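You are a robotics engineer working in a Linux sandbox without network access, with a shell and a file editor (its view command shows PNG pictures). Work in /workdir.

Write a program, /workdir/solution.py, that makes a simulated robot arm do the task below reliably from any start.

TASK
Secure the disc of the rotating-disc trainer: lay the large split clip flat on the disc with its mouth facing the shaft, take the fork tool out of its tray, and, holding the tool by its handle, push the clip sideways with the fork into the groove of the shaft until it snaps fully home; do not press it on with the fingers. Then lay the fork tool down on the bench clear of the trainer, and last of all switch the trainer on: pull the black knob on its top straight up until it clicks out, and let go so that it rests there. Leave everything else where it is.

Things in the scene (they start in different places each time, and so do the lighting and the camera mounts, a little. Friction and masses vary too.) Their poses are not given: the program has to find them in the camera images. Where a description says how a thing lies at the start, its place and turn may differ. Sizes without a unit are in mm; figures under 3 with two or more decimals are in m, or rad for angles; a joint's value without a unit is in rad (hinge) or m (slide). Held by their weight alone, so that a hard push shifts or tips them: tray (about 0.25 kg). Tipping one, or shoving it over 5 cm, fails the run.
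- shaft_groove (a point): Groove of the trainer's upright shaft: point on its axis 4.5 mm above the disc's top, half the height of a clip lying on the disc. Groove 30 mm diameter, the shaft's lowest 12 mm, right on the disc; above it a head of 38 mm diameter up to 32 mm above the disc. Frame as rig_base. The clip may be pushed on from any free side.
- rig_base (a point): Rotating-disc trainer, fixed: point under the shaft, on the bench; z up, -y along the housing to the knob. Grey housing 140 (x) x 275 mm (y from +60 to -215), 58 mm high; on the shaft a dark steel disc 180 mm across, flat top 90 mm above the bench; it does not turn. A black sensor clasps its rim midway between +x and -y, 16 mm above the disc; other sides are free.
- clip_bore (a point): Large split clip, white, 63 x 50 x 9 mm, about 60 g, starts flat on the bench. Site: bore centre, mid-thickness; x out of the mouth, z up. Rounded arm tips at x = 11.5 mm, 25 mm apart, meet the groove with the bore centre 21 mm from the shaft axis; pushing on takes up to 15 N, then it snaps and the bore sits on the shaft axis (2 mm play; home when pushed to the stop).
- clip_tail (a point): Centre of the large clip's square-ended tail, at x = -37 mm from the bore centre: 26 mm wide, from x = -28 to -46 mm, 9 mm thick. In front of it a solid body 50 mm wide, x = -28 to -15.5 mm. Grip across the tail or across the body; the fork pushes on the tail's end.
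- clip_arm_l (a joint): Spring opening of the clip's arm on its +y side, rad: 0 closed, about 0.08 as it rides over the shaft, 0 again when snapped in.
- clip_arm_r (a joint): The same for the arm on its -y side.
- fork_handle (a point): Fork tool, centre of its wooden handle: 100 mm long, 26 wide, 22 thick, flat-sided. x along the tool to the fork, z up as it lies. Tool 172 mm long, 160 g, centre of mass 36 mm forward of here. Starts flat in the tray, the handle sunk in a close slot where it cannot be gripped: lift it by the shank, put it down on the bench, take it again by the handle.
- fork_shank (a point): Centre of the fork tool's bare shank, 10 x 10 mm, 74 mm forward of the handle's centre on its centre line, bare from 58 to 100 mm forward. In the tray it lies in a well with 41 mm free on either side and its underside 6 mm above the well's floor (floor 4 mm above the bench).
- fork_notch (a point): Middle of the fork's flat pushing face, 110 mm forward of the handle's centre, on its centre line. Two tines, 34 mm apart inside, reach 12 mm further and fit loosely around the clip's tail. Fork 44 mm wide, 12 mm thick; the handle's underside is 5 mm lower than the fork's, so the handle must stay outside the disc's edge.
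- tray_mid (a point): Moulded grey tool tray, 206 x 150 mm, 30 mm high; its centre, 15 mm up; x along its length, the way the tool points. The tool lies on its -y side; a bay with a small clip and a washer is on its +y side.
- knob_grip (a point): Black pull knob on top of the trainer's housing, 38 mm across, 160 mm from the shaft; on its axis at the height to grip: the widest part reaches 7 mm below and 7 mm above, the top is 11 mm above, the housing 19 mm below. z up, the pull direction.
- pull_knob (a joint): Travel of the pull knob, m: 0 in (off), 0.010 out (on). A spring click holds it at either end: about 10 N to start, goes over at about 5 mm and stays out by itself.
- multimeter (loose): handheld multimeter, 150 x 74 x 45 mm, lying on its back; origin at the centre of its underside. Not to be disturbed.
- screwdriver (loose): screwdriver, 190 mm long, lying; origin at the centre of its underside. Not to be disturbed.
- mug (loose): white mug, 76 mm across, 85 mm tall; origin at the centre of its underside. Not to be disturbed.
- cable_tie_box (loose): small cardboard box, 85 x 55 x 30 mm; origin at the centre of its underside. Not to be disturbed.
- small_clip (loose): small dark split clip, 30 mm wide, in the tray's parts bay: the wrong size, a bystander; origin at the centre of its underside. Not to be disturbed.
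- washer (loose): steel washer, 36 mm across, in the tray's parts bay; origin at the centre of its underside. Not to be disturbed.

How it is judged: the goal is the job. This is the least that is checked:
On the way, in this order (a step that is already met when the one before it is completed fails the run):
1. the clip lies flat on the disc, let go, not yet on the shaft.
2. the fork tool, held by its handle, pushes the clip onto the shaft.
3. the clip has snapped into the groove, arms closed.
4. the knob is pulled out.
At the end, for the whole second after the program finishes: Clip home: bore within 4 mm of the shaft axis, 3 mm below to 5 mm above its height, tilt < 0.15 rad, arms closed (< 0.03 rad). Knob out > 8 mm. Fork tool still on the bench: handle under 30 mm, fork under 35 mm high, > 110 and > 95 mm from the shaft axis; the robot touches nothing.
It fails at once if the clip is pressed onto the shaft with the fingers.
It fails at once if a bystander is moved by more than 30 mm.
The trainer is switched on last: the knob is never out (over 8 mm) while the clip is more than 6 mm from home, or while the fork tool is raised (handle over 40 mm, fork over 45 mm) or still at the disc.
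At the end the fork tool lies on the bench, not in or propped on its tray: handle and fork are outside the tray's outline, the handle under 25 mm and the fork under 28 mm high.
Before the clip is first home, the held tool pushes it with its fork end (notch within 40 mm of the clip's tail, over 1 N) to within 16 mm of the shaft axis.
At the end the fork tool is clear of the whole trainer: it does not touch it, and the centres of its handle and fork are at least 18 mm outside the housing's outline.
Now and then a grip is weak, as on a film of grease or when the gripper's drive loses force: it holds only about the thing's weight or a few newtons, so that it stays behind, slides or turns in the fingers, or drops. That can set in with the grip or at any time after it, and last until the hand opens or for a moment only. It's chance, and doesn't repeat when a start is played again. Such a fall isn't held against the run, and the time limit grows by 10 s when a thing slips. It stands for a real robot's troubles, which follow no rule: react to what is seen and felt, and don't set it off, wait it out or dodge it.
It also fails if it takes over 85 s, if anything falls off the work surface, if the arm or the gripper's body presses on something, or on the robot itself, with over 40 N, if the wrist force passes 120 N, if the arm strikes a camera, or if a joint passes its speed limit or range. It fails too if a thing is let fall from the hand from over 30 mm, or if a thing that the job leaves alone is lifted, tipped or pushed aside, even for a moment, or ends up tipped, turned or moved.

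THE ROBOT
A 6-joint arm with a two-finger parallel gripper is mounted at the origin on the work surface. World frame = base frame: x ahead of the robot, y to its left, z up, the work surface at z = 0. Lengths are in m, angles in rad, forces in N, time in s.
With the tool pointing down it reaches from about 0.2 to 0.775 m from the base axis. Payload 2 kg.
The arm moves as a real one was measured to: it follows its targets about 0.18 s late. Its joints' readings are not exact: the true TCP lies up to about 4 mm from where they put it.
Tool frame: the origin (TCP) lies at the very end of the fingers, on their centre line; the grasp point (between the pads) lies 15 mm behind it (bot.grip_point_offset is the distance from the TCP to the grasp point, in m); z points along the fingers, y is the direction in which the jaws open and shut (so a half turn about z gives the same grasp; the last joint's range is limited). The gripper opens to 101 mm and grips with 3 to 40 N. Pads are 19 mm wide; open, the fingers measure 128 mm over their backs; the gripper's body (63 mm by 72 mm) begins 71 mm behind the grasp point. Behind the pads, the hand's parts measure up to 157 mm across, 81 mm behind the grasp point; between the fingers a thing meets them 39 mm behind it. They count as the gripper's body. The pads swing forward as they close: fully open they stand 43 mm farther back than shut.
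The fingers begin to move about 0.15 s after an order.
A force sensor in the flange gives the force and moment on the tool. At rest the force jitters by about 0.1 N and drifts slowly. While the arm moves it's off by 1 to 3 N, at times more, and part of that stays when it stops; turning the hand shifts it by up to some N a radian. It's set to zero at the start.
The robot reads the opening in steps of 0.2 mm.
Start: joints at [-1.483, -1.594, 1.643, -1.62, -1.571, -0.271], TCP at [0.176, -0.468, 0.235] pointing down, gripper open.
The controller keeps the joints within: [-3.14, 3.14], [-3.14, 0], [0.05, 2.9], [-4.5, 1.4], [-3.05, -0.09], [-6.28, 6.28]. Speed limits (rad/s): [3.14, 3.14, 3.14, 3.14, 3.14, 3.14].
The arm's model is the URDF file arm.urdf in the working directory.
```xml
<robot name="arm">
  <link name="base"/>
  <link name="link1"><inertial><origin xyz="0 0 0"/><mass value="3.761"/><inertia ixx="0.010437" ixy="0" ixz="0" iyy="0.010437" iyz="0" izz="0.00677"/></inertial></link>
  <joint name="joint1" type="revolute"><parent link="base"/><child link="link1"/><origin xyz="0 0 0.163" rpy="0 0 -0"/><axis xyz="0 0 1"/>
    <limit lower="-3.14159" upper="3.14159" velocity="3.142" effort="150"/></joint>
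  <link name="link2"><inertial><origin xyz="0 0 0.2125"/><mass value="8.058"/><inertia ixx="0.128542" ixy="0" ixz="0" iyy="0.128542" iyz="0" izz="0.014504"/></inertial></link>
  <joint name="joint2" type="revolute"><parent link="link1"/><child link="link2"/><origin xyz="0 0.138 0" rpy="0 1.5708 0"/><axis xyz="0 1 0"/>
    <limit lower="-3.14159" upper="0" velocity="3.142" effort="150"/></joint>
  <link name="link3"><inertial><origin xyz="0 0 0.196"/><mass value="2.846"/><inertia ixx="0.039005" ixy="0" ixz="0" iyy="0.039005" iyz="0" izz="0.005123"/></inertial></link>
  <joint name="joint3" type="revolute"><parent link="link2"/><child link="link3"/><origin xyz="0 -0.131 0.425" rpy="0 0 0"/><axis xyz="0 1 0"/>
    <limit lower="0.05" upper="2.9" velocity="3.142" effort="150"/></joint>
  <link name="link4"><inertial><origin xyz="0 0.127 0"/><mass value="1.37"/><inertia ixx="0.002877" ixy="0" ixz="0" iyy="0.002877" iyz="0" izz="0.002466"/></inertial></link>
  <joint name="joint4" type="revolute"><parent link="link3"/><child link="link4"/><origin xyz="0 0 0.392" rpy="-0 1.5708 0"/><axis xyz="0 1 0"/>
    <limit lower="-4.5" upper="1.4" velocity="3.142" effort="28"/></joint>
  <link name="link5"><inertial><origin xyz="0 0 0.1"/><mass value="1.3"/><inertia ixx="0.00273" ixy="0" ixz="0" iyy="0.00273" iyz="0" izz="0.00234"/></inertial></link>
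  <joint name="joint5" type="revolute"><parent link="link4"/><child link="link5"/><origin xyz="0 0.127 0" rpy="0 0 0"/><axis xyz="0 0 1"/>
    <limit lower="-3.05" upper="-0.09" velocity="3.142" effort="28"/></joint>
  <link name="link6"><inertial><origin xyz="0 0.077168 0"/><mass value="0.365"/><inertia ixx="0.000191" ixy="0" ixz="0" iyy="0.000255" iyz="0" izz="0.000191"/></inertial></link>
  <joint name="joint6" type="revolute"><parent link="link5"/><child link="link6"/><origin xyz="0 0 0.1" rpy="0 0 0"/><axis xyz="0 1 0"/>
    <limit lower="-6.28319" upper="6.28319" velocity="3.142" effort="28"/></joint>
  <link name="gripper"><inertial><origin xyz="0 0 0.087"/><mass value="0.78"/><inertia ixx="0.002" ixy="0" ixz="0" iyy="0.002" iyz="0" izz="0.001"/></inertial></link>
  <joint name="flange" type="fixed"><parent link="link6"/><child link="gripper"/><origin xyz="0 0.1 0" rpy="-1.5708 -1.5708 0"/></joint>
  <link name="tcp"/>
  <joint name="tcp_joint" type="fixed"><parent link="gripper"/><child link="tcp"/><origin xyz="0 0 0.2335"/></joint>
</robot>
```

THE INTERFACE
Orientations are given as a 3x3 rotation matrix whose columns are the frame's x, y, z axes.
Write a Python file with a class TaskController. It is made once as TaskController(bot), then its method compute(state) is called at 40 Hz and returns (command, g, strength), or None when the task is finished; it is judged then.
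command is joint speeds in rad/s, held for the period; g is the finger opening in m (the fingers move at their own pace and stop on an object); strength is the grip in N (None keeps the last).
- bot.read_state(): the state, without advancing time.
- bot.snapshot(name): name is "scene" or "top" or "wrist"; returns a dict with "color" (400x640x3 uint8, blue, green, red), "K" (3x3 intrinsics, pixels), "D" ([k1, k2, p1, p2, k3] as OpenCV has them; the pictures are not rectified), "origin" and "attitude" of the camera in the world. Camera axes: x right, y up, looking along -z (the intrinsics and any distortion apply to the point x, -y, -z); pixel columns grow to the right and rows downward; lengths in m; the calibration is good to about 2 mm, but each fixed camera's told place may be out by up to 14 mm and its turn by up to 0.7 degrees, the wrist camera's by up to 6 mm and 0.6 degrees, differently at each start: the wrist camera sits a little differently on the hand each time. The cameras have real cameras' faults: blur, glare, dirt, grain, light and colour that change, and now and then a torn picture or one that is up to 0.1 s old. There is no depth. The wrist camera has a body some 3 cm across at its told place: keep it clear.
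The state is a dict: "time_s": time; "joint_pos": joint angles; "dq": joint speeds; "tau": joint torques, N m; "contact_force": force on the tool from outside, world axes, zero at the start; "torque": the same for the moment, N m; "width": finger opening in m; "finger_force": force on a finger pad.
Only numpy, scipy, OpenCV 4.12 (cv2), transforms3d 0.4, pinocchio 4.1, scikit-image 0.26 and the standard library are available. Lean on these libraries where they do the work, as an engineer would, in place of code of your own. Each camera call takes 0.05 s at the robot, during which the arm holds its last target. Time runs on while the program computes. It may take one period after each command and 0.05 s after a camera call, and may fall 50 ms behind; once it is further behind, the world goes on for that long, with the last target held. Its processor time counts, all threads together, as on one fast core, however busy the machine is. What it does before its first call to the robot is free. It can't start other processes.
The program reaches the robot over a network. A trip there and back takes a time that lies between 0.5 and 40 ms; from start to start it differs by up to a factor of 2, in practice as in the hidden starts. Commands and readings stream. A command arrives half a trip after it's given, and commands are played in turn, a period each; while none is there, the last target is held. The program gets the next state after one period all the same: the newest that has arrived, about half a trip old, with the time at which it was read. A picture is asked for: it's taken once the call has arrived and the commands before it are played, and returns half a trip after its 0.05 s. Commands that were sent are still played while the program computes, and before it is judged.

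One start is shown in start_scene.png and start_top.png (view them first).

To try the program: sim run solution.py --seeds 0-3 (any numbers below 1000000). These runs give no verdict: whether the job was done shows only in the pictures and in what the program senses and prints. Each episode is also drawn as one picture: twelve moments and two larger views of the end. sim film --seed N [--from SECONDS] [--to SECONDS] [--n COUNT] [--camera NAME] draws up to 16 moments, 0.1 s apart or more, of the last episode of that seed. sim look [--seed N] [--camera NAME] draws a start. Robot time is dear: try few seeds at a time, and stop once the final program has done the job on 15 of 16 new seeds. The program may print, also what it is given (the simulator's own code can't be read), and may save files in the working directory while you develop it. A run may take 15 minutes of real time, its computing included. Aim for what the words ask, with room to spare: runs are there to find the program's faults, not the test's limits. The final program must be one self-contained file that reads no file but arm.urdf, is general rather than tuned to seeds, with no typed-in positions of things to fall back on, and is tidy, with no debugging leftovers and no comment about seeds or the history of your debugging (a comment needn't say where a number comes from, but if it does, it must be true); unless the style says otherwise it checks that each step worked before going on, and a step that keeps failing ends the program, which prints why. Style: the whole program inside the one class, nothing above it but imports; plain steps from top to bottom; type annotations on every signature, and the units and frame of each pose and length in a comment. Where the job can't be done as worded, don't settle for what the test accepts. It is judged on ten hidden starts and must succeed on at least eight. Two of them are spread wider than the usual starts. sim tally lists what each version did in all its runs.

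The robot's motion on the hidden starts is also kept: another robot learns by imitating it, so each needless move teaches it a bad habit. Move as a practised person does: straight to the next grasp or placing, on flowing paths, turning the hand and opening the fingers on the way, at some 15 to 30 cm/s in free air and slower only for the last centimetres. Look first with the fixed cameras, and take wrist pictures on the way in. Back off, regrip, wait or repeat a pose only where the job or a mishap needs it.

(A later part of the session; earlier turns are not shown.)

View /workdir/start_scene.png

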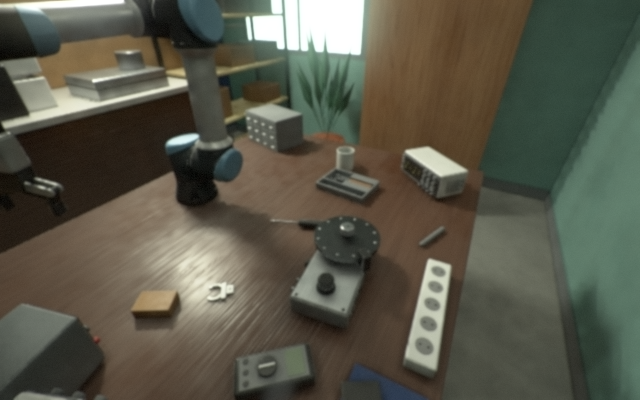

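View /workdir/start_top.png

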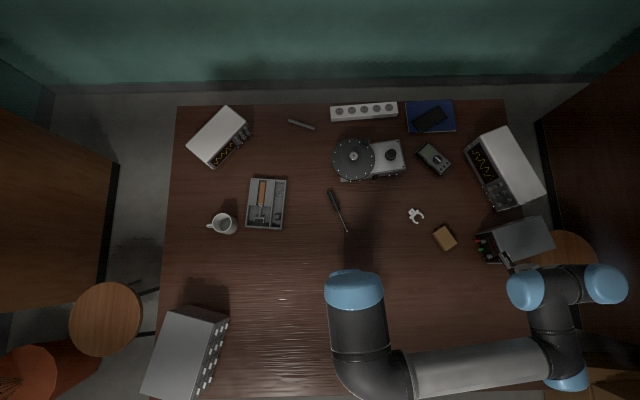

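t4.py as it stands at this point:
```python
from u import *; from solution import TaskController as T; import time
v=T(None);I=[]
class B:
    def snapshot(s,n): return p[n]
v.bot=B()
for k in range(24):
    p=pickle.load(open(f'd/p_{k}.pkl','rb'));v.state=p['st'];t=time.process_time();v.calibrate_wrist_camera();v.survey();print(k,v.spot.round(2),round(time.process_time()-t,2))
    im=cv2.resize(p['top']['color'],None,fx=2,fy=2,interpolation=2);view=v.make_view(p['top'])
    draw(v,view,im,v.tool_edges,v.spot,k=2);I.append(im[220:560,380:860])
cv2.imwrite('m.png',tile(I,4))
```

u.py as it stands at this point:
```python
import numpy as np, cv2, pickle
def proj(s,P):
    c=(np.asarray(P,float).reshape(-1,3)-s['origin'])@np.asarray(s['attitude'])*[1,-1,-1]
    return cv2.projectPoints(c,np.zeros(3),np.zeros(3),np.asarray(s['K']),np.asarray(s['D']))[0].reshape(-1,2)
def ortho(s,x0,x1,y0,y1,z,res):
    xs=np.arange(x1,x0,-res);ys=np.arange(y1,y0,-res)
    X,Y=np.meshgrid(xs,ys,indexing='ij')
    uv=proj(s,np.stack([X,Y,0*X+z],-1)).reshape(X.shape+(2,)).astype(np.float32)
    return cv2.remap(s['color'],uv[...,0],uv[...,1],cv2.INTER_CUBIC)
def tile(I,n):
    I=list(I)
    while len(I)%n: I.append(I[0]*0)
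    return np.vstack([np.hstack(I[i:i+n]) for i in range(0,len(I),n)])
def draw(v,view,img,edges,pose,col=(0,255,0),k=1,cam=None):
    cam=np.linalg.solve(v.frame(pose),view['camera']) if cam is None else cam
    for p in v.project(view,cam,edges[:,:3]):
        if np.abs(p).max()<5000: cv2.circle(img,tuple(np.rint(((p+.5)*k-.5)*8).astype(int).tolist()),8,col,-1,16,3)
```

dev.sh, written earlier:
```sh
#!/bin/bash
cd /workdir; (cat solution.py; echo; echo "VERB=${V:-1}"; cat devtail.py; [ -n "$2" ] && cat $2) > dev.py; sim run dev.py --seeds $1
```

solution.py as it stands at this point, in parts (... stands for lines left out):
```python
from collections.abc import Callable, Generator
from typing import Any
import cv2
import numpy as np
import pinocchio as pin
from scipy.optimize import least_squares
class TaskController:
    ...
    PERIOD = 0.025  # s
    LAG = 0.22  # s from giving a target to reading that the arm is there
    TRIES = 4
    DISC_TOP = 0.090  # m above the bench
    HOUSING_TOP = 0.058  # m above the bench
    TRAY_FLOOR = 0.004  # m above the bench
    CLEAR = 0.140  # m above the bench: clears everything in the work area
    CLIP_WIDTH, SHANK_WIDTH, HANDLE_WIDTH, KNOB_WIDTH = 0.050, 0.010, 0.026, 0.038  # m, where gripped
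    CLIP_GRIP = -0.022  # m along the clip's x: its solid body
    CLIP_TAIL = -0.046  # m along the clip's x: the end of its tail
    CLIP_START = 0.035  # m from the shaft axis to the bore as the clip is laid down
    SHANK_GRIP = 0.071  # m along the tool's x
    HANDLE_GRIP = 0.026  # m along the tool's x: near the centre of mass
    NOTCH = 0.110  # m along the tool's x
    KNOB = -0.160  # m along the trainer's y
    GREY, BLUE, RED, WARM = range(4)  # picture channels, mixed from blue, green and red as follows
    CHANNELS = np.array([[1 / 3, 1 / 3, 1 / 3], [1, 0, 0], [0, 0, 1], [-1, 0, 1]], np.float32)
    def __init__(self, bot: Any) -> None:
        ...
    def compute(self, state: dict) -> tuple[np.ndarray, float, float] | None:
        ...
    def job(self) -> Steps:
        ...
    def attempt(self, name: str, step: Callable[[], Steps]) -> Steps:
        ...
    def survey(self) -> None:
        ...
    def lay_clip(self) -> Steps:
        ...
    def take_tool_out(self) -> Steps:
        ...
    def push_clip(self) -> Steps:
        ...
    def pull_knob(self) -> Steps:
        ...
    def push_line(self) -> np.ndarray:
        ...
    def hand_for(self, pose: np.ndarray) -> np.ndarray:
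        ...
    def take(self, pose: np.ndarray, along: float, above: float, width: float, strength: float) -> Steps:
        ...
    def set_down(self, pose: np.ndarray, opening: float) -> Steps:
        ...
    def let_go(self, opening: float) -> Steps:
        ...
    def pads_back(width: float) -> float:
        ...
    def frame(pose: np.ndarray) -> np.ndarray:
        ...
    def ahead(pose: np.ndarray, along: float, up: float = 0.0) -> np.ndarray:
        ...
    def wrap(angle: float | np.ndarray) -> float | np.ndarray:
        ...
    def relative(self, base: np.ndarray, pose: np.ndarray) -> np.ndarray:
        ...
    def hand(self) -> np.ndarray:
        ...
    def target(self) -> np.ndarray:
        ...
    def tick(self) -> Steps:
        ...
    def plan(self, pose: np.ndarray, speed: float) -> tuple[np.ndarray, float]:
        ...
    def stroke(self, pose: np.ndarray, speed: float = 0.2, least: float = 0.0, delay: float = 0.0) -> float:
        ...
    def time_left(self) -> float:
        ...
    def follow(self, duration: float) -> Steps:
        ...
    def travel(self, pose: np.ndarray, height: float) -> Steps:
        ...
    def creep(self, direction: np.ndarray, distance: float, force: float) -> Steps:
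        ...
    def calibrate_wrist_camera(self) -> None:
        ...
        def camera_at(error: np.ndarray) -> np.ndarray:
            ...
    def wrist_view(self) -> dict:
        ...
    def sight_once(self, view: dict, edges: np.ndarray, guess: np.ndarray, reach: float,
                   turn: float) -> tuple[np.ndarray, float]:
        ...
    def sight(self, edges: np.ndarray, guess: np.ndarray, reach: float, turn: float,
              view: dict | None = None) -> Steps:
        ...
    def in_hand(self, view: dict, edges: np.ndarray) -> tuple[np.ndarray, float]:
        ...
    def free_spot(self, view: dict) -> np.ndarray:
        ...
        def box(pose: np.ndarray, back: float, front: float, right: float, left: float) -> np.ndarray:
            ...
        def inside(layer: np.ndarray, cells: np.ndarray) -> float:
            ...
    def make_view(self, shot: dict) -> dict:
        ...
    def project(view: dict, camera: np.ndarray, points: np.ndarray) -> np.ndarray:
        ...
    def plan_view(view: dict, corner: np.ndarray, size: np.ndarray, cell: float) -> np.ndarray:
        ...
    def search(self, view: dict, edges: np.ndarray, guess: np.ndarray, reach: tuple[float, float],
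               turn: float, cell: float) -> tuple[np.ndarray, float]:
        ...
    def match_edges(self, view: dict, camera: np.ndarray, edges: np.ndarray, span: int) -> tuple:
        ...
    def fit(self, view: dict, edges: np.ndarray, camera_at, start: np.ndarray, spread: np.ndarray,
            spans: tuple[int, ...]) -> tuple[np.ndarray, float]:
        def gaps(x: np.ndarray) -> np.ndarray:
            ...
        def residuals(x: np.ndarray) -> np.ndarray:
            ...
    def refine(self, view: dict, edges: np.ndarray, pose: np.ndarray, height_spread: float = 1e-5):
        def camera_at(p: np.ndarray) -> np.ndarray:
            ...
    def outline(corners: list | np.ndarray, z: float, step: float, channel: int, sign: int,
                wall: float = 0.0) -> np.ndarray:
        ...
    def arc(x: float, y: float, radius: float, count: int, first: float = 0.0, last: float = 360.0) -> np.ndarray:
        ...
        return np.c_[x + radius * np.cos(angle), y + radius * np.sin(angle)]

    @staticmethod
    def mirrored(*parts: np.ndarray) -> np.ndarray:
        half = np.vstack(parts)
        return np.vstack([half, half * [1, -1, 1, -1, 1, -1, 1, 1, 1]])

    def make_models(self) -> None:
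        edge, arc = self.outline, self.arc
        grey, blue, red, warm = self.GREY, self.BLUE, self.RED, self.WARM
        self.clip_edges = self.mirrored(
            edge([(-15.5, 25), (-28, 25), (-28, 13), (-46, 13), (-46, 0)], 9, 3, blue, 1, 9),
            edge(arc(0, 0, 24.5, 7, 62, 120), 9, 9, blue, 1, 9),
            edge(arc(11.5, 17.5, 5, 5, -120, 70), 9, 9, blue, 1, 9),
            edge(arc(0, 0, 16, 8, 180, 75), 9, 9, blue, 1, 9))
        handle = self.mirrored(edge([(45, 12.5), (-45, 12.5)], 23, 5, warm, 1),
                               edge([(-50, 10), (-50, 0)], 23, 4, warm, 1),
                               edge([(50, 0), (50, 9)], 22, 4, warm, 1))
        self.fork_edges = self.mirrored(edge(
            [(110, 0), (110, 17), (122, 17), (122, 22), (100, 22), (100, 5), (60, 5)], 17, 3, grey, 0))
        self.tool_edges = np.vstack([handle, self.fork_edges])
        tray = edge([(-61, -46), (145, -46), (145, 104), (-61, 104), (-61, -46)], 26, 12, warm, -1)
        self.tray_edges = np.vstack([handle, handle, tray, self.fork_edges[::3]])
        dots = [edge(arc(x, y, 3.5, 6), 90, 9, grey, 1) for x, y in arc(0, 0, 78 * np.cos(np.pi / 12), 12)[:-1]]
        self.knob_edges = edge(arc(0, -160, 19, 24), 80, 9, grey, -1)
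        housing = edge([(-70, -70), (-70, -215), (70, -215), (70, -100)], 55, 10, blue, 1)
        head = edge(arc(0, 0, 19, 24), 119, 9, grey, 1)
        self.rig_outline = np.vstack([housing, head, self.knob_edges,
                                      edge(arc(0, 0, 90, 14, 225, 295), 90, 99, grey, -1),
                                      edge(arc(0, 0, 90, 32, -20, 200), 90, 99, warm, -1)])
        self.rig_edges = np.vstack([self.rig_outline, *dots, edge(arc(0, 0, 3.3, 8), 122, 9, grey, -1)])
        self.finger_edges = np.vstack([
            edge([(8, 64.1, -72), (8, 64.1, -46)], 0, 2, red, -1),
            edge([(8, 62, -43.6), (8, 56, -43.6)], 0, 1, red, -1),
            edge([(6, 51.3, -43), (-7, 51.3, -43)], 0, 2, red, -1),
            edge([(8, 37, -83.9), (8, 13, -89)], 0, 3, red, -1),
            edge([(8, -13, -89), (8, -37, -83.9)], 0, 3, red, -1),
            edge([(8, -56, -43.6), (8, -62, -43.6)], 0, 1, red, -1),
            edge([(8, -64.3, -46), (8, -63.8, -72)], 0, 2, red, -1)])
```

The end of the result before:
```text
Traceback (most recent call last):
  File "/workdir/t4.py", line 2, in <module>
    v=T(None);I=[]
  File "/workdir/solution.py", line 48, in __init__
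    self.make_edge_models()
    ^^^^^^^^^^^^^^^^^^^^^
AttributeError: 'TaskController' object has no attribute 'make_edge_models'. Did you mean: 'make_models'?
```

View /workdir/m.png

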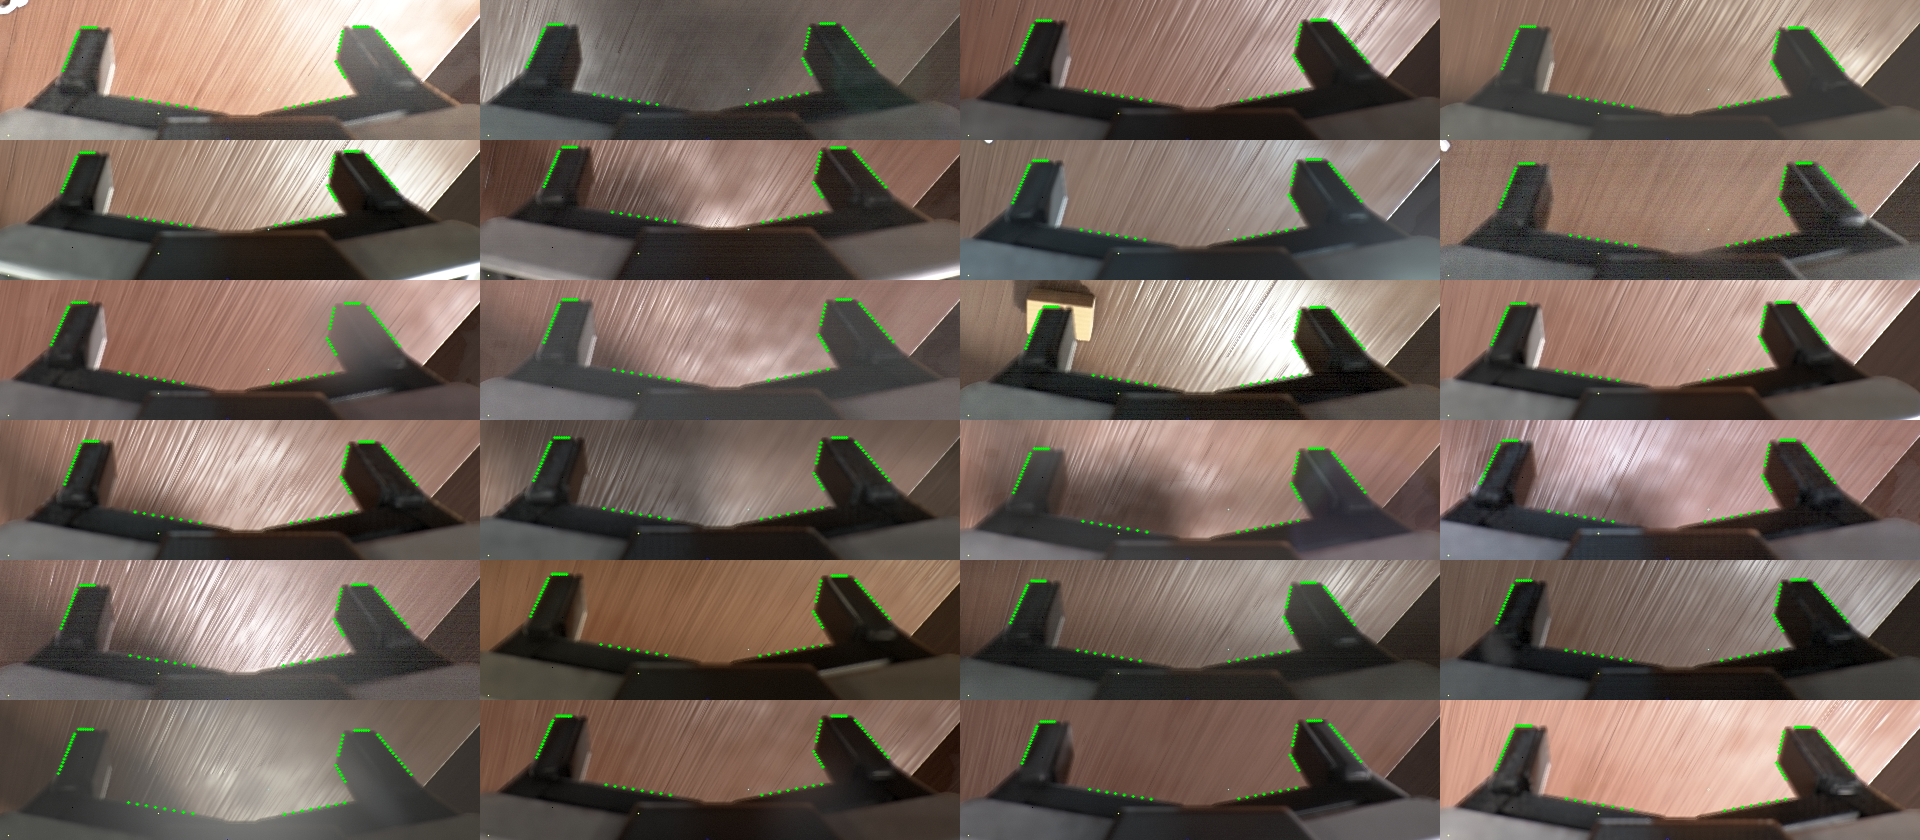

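```bash
cd /workdir; sed -i 's/def make_models/def make_edge_models/' solution.py; python t4.py
```

View /workdir/m.png

```text
0 [0.6  0.39 0.   3.31] 1.07
1 [0.49 0.21 0.   3.27] 0.89
2 [0.49 0.19 0.   3.31] 0.99
3 [0.62 0.18 0.   3.42] 1.04
4 [0.64 0.19 0.   3.23] 1.23
5 [0.49 0.21 0.   3.78] 1.29
6 [ 0.4   0.22  0.   -2.98] 1.24
7 [ 0.61  0.18  0.   -2.83] 0.92
8 [ 0.43  0.15  0.   -3.06] 1.48
9 [0.49 0.1  0.   3.82] 1.62
10 [0.6  0.18 0.   3.03] 1.1
11 [ 0.42  0.17  0.   -2.83] 1.44
12 [0.46 0.14 0.   2.83] 1.07
13 [0.49 0.21 0.   3.67] 0.86
14 [ 0.43  0.12  0.   -2.35] 0.94
15 [ 0.61  0.24  0.   -2.75] 0.94
16 [0.52 0.18 0.   2.83] 1.06
17 [ 0.61  0.17  0.   -3.02] 0.95
18 [ 0.58  0.4   0.   -3.1 ] 1.02
19 [0.56 0.31 0.   3.06] 0.99
20 [0.36 0.14 0.   3.06] 1.34
21 [ 0.56  0.21  0.   -2.43] 0.97
22 [ 0.56  0.22  0.   -1.67] 0.85
23 [0.42 0.15 0.   2.83] 0.91
```

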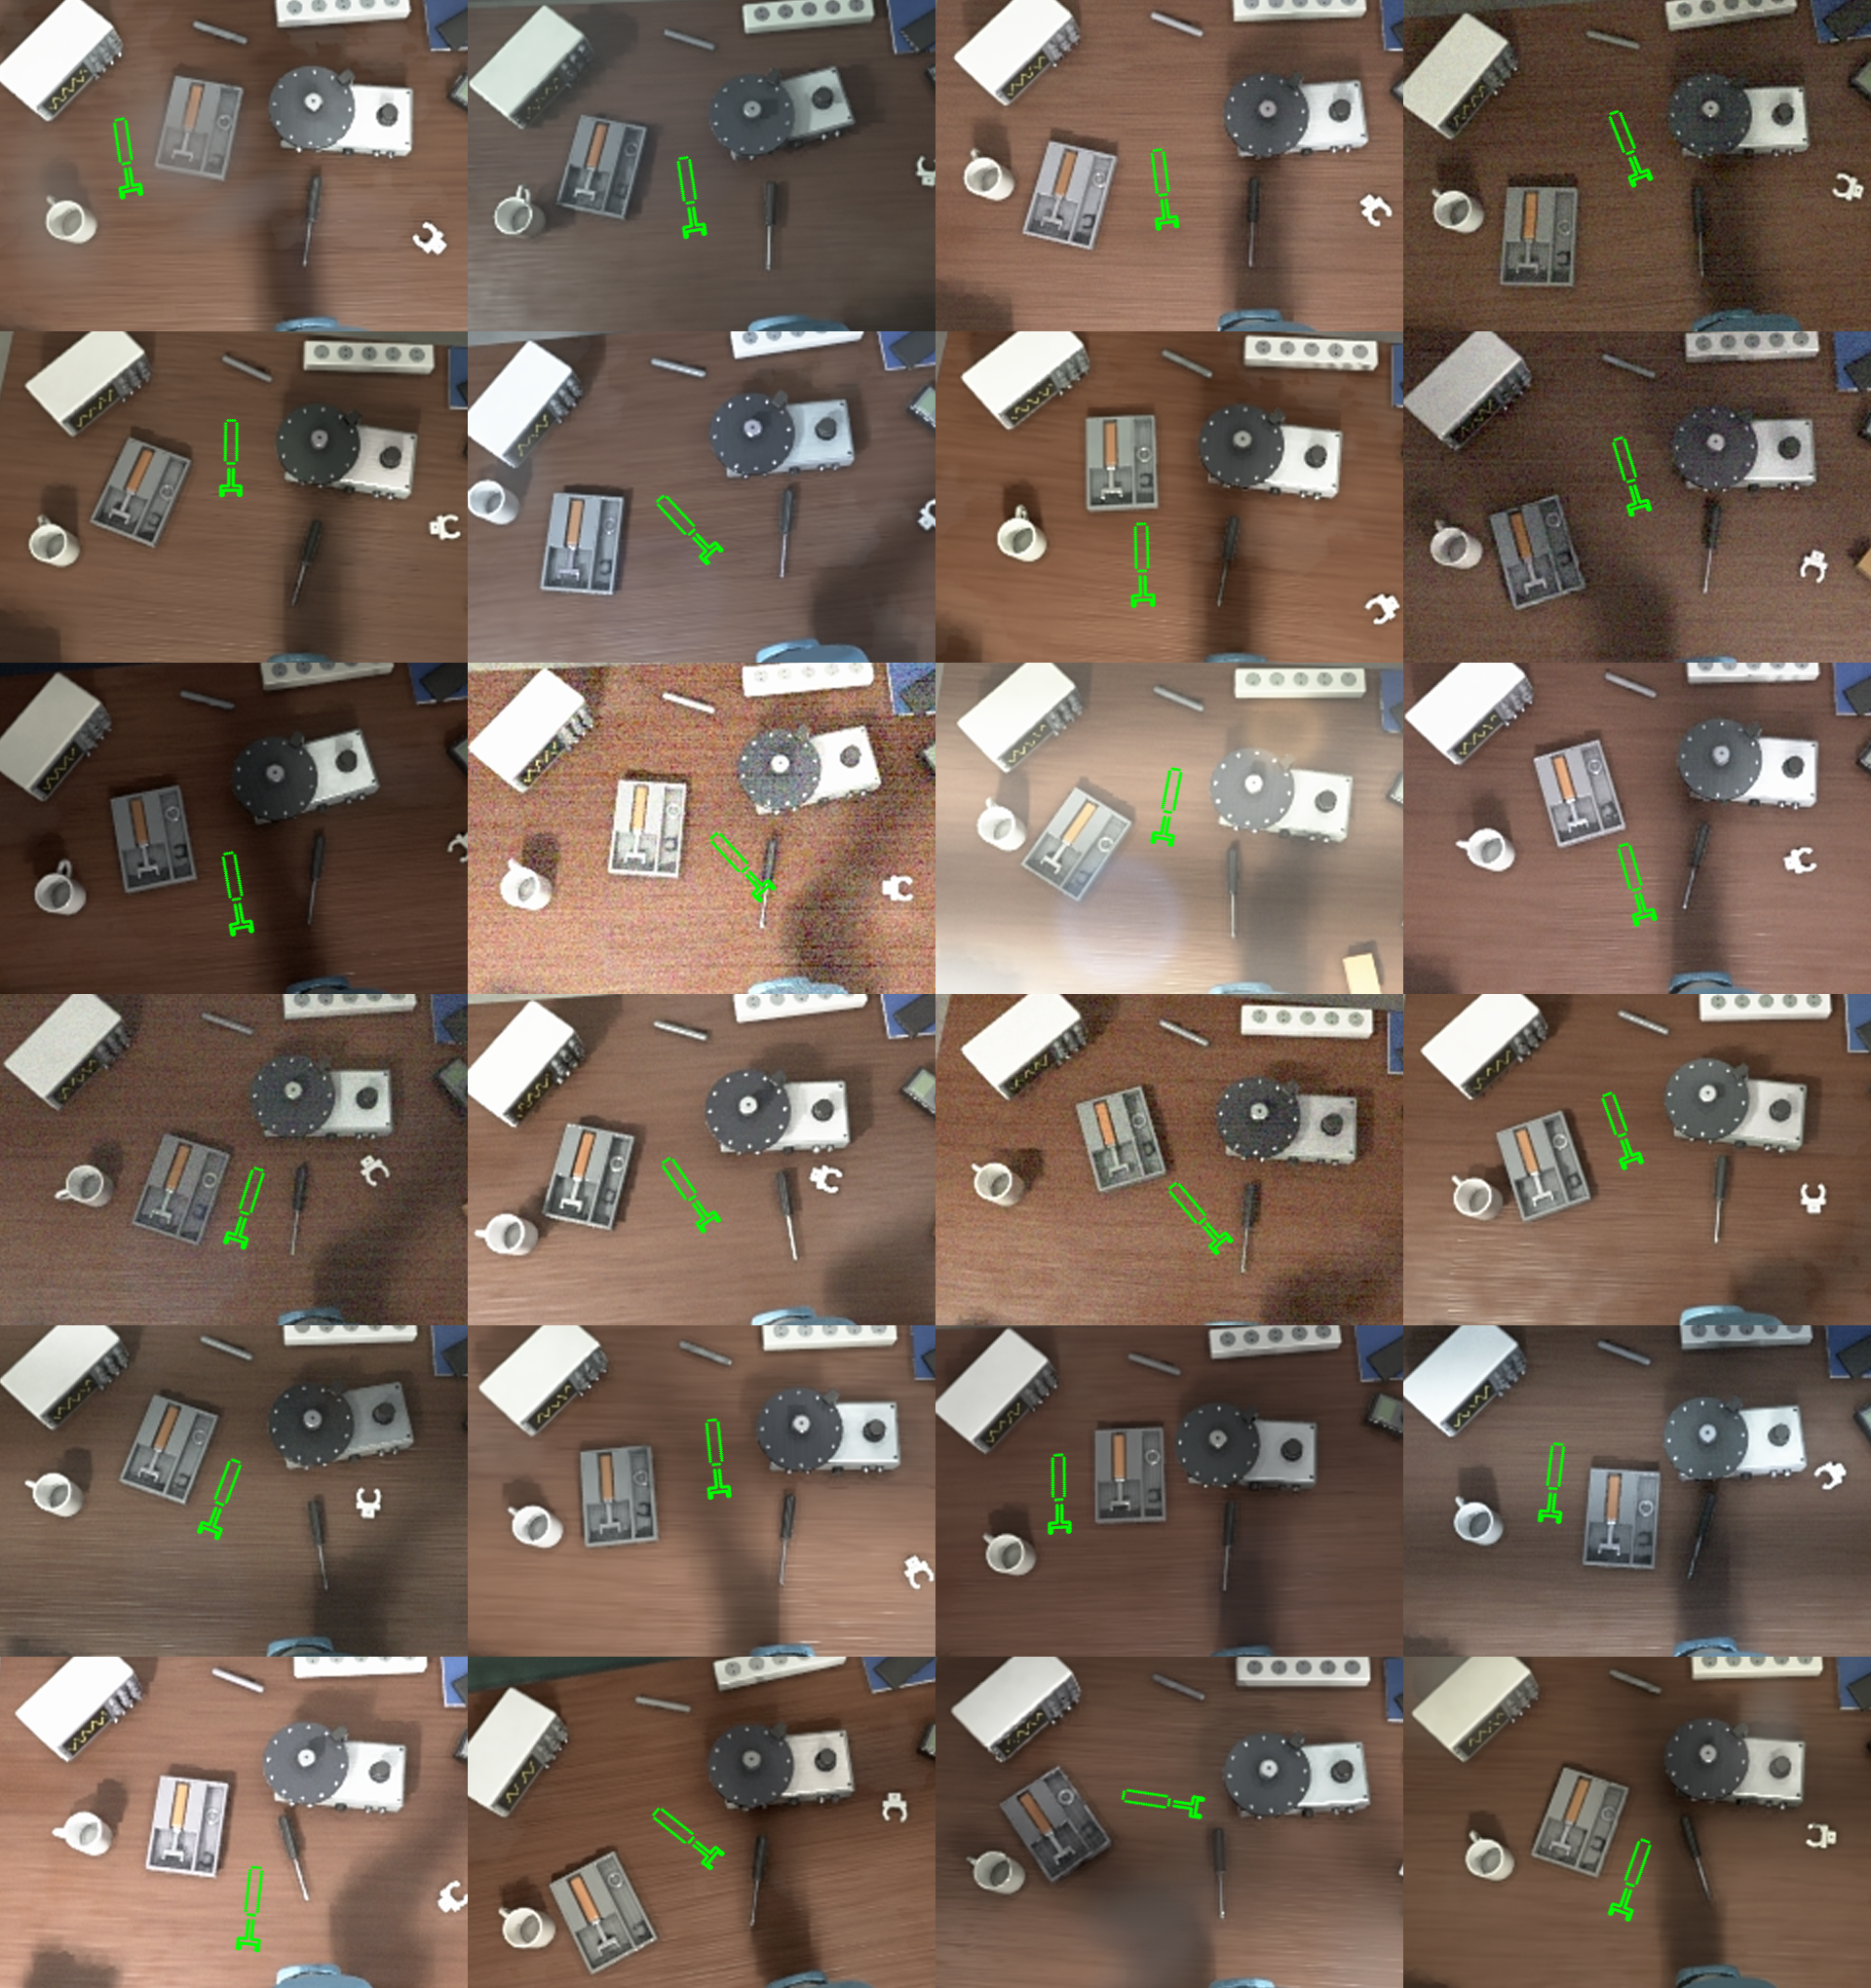

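```bash
cd /workdir; cat > t5.py <<'E'
from u import *; from solution import TaskController as T
v=T(None);I=[]
for k in range(24):
    p=pickle.load(open(f'd/p_{k}.pkl','rb'));view=v.make_view(p['top'])
    plan=v.plan_view(view,np.array([-0.1,-0.9,.01]),np.array([200,360]),.005)
    shade=np.log(cv2.GaussianBlur(plan[...,[0,2]],(0,0),1.0).clip(0)+20)
    shade=np.dstack([np.log(cv2.GaussianBlur(plan[...,c],(0,0),1.0).clip(0)+20) for c in (0,2)])
    u8=(shade*45).astype(np.uint8)
    cl=0
    for c in range(2):
        dev=np.abs(shade[...,c]*45-.5-cv2.medianBlur(u8[...,c].copy(),13))/45
        cl=np.maximum(cl,np.clip(dev/max(5*np.median(dev[60:160,90:270]),.09)-1,0,1))
    im=np.dstack([plan[...,0]*.7]*3);im[...,2]+=cl*400
    I.append(cv2.resize(im.clip(0,255).astype('uint8').transpose(1,0,2)[::-1,::-1][10:160,50:290],None,fx=2,fy=2))
cv2.imwrite('m.png',tile(I,4))
E
python t5.py; ./dev.sh 2
```

View /workdir/m.png

```text
seed 2: ran (30.96 s, 0.97 s of it while the program computed)
  peaks (forces smoothed over 0.04 s; joint_speed as a share of its limit): {'wrist_N': 28.38, 'joint_speed': 0.73}
  printed:
    LOG 1043
     3.2 #3 ['clip_edges']  q=0.57 [ 444.8 -295.7    0.  1109.3] 
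    take 0.049088 17.168172597885132 [-4.8  5.2 10.4]
     7.3 #4 ['rig_edges']  q=0.77 [612.7 -14.7   0.  -78.2] 
     7.3 #4 ['clip_edges'] hand q=0.51 [22.6  0.5  4.7 12.8] [22.   0.   4.7  0. ]
    down 0.787480060163312
     9.1 #5 ['clip_edges']  q=0.54 [  615.6    19.9    90.  -1647.7] 
     11.6 #6 ['tool_edges']  q=0.91 [ 447.5  385.7    4.  3007.5] 
    take 0.007488 36.41221582889557 [-6.5 -2.2  7.2]
     13.2 #7 ['fork_edges'] hand q=0.88 [-70.5   0.3  -5.   -0.4] [-71.   0.  -5.   0.]
    down 0.8115256640182644
     15.8 #8 ['tool_edges']  q=0.62 [ 610.7  180.1    0.  3452.7] 
    take 0.024544 36.63813650608063 [-5.3 -2.3  6.5]
     16.8 #9 ['fork_edges'] hand q=1.00 [-26.8   0.5  -2.7 -12.7] [-26.    0.   -2.7   0. ]
     18.3 #10 ['fork_edges'] hand q=0.84 [-27.1   0.1  -2.7 -12.7] [-26.    0.   -2.7   0. ]
    home [ 1.9 -0.2 -0.1  0.5]
     21.5 #12 ['clip_edges']  q=0.92 [  611.7   -15.6    90.  -1658.3] 
    down 0.4314965284766847
     26.7 #13 ['rig_edges']  q=0.59 [613.  -14.4   0.  -72.2] 
    take 0.036815999999999995 25.079820539101547 [6.  0.  7.3]
    knob 0.01173355862359865
    Done at 29.6 s.
seed 2 drawn, picture: /workdir/pics/film_26_2.png
1 run
```

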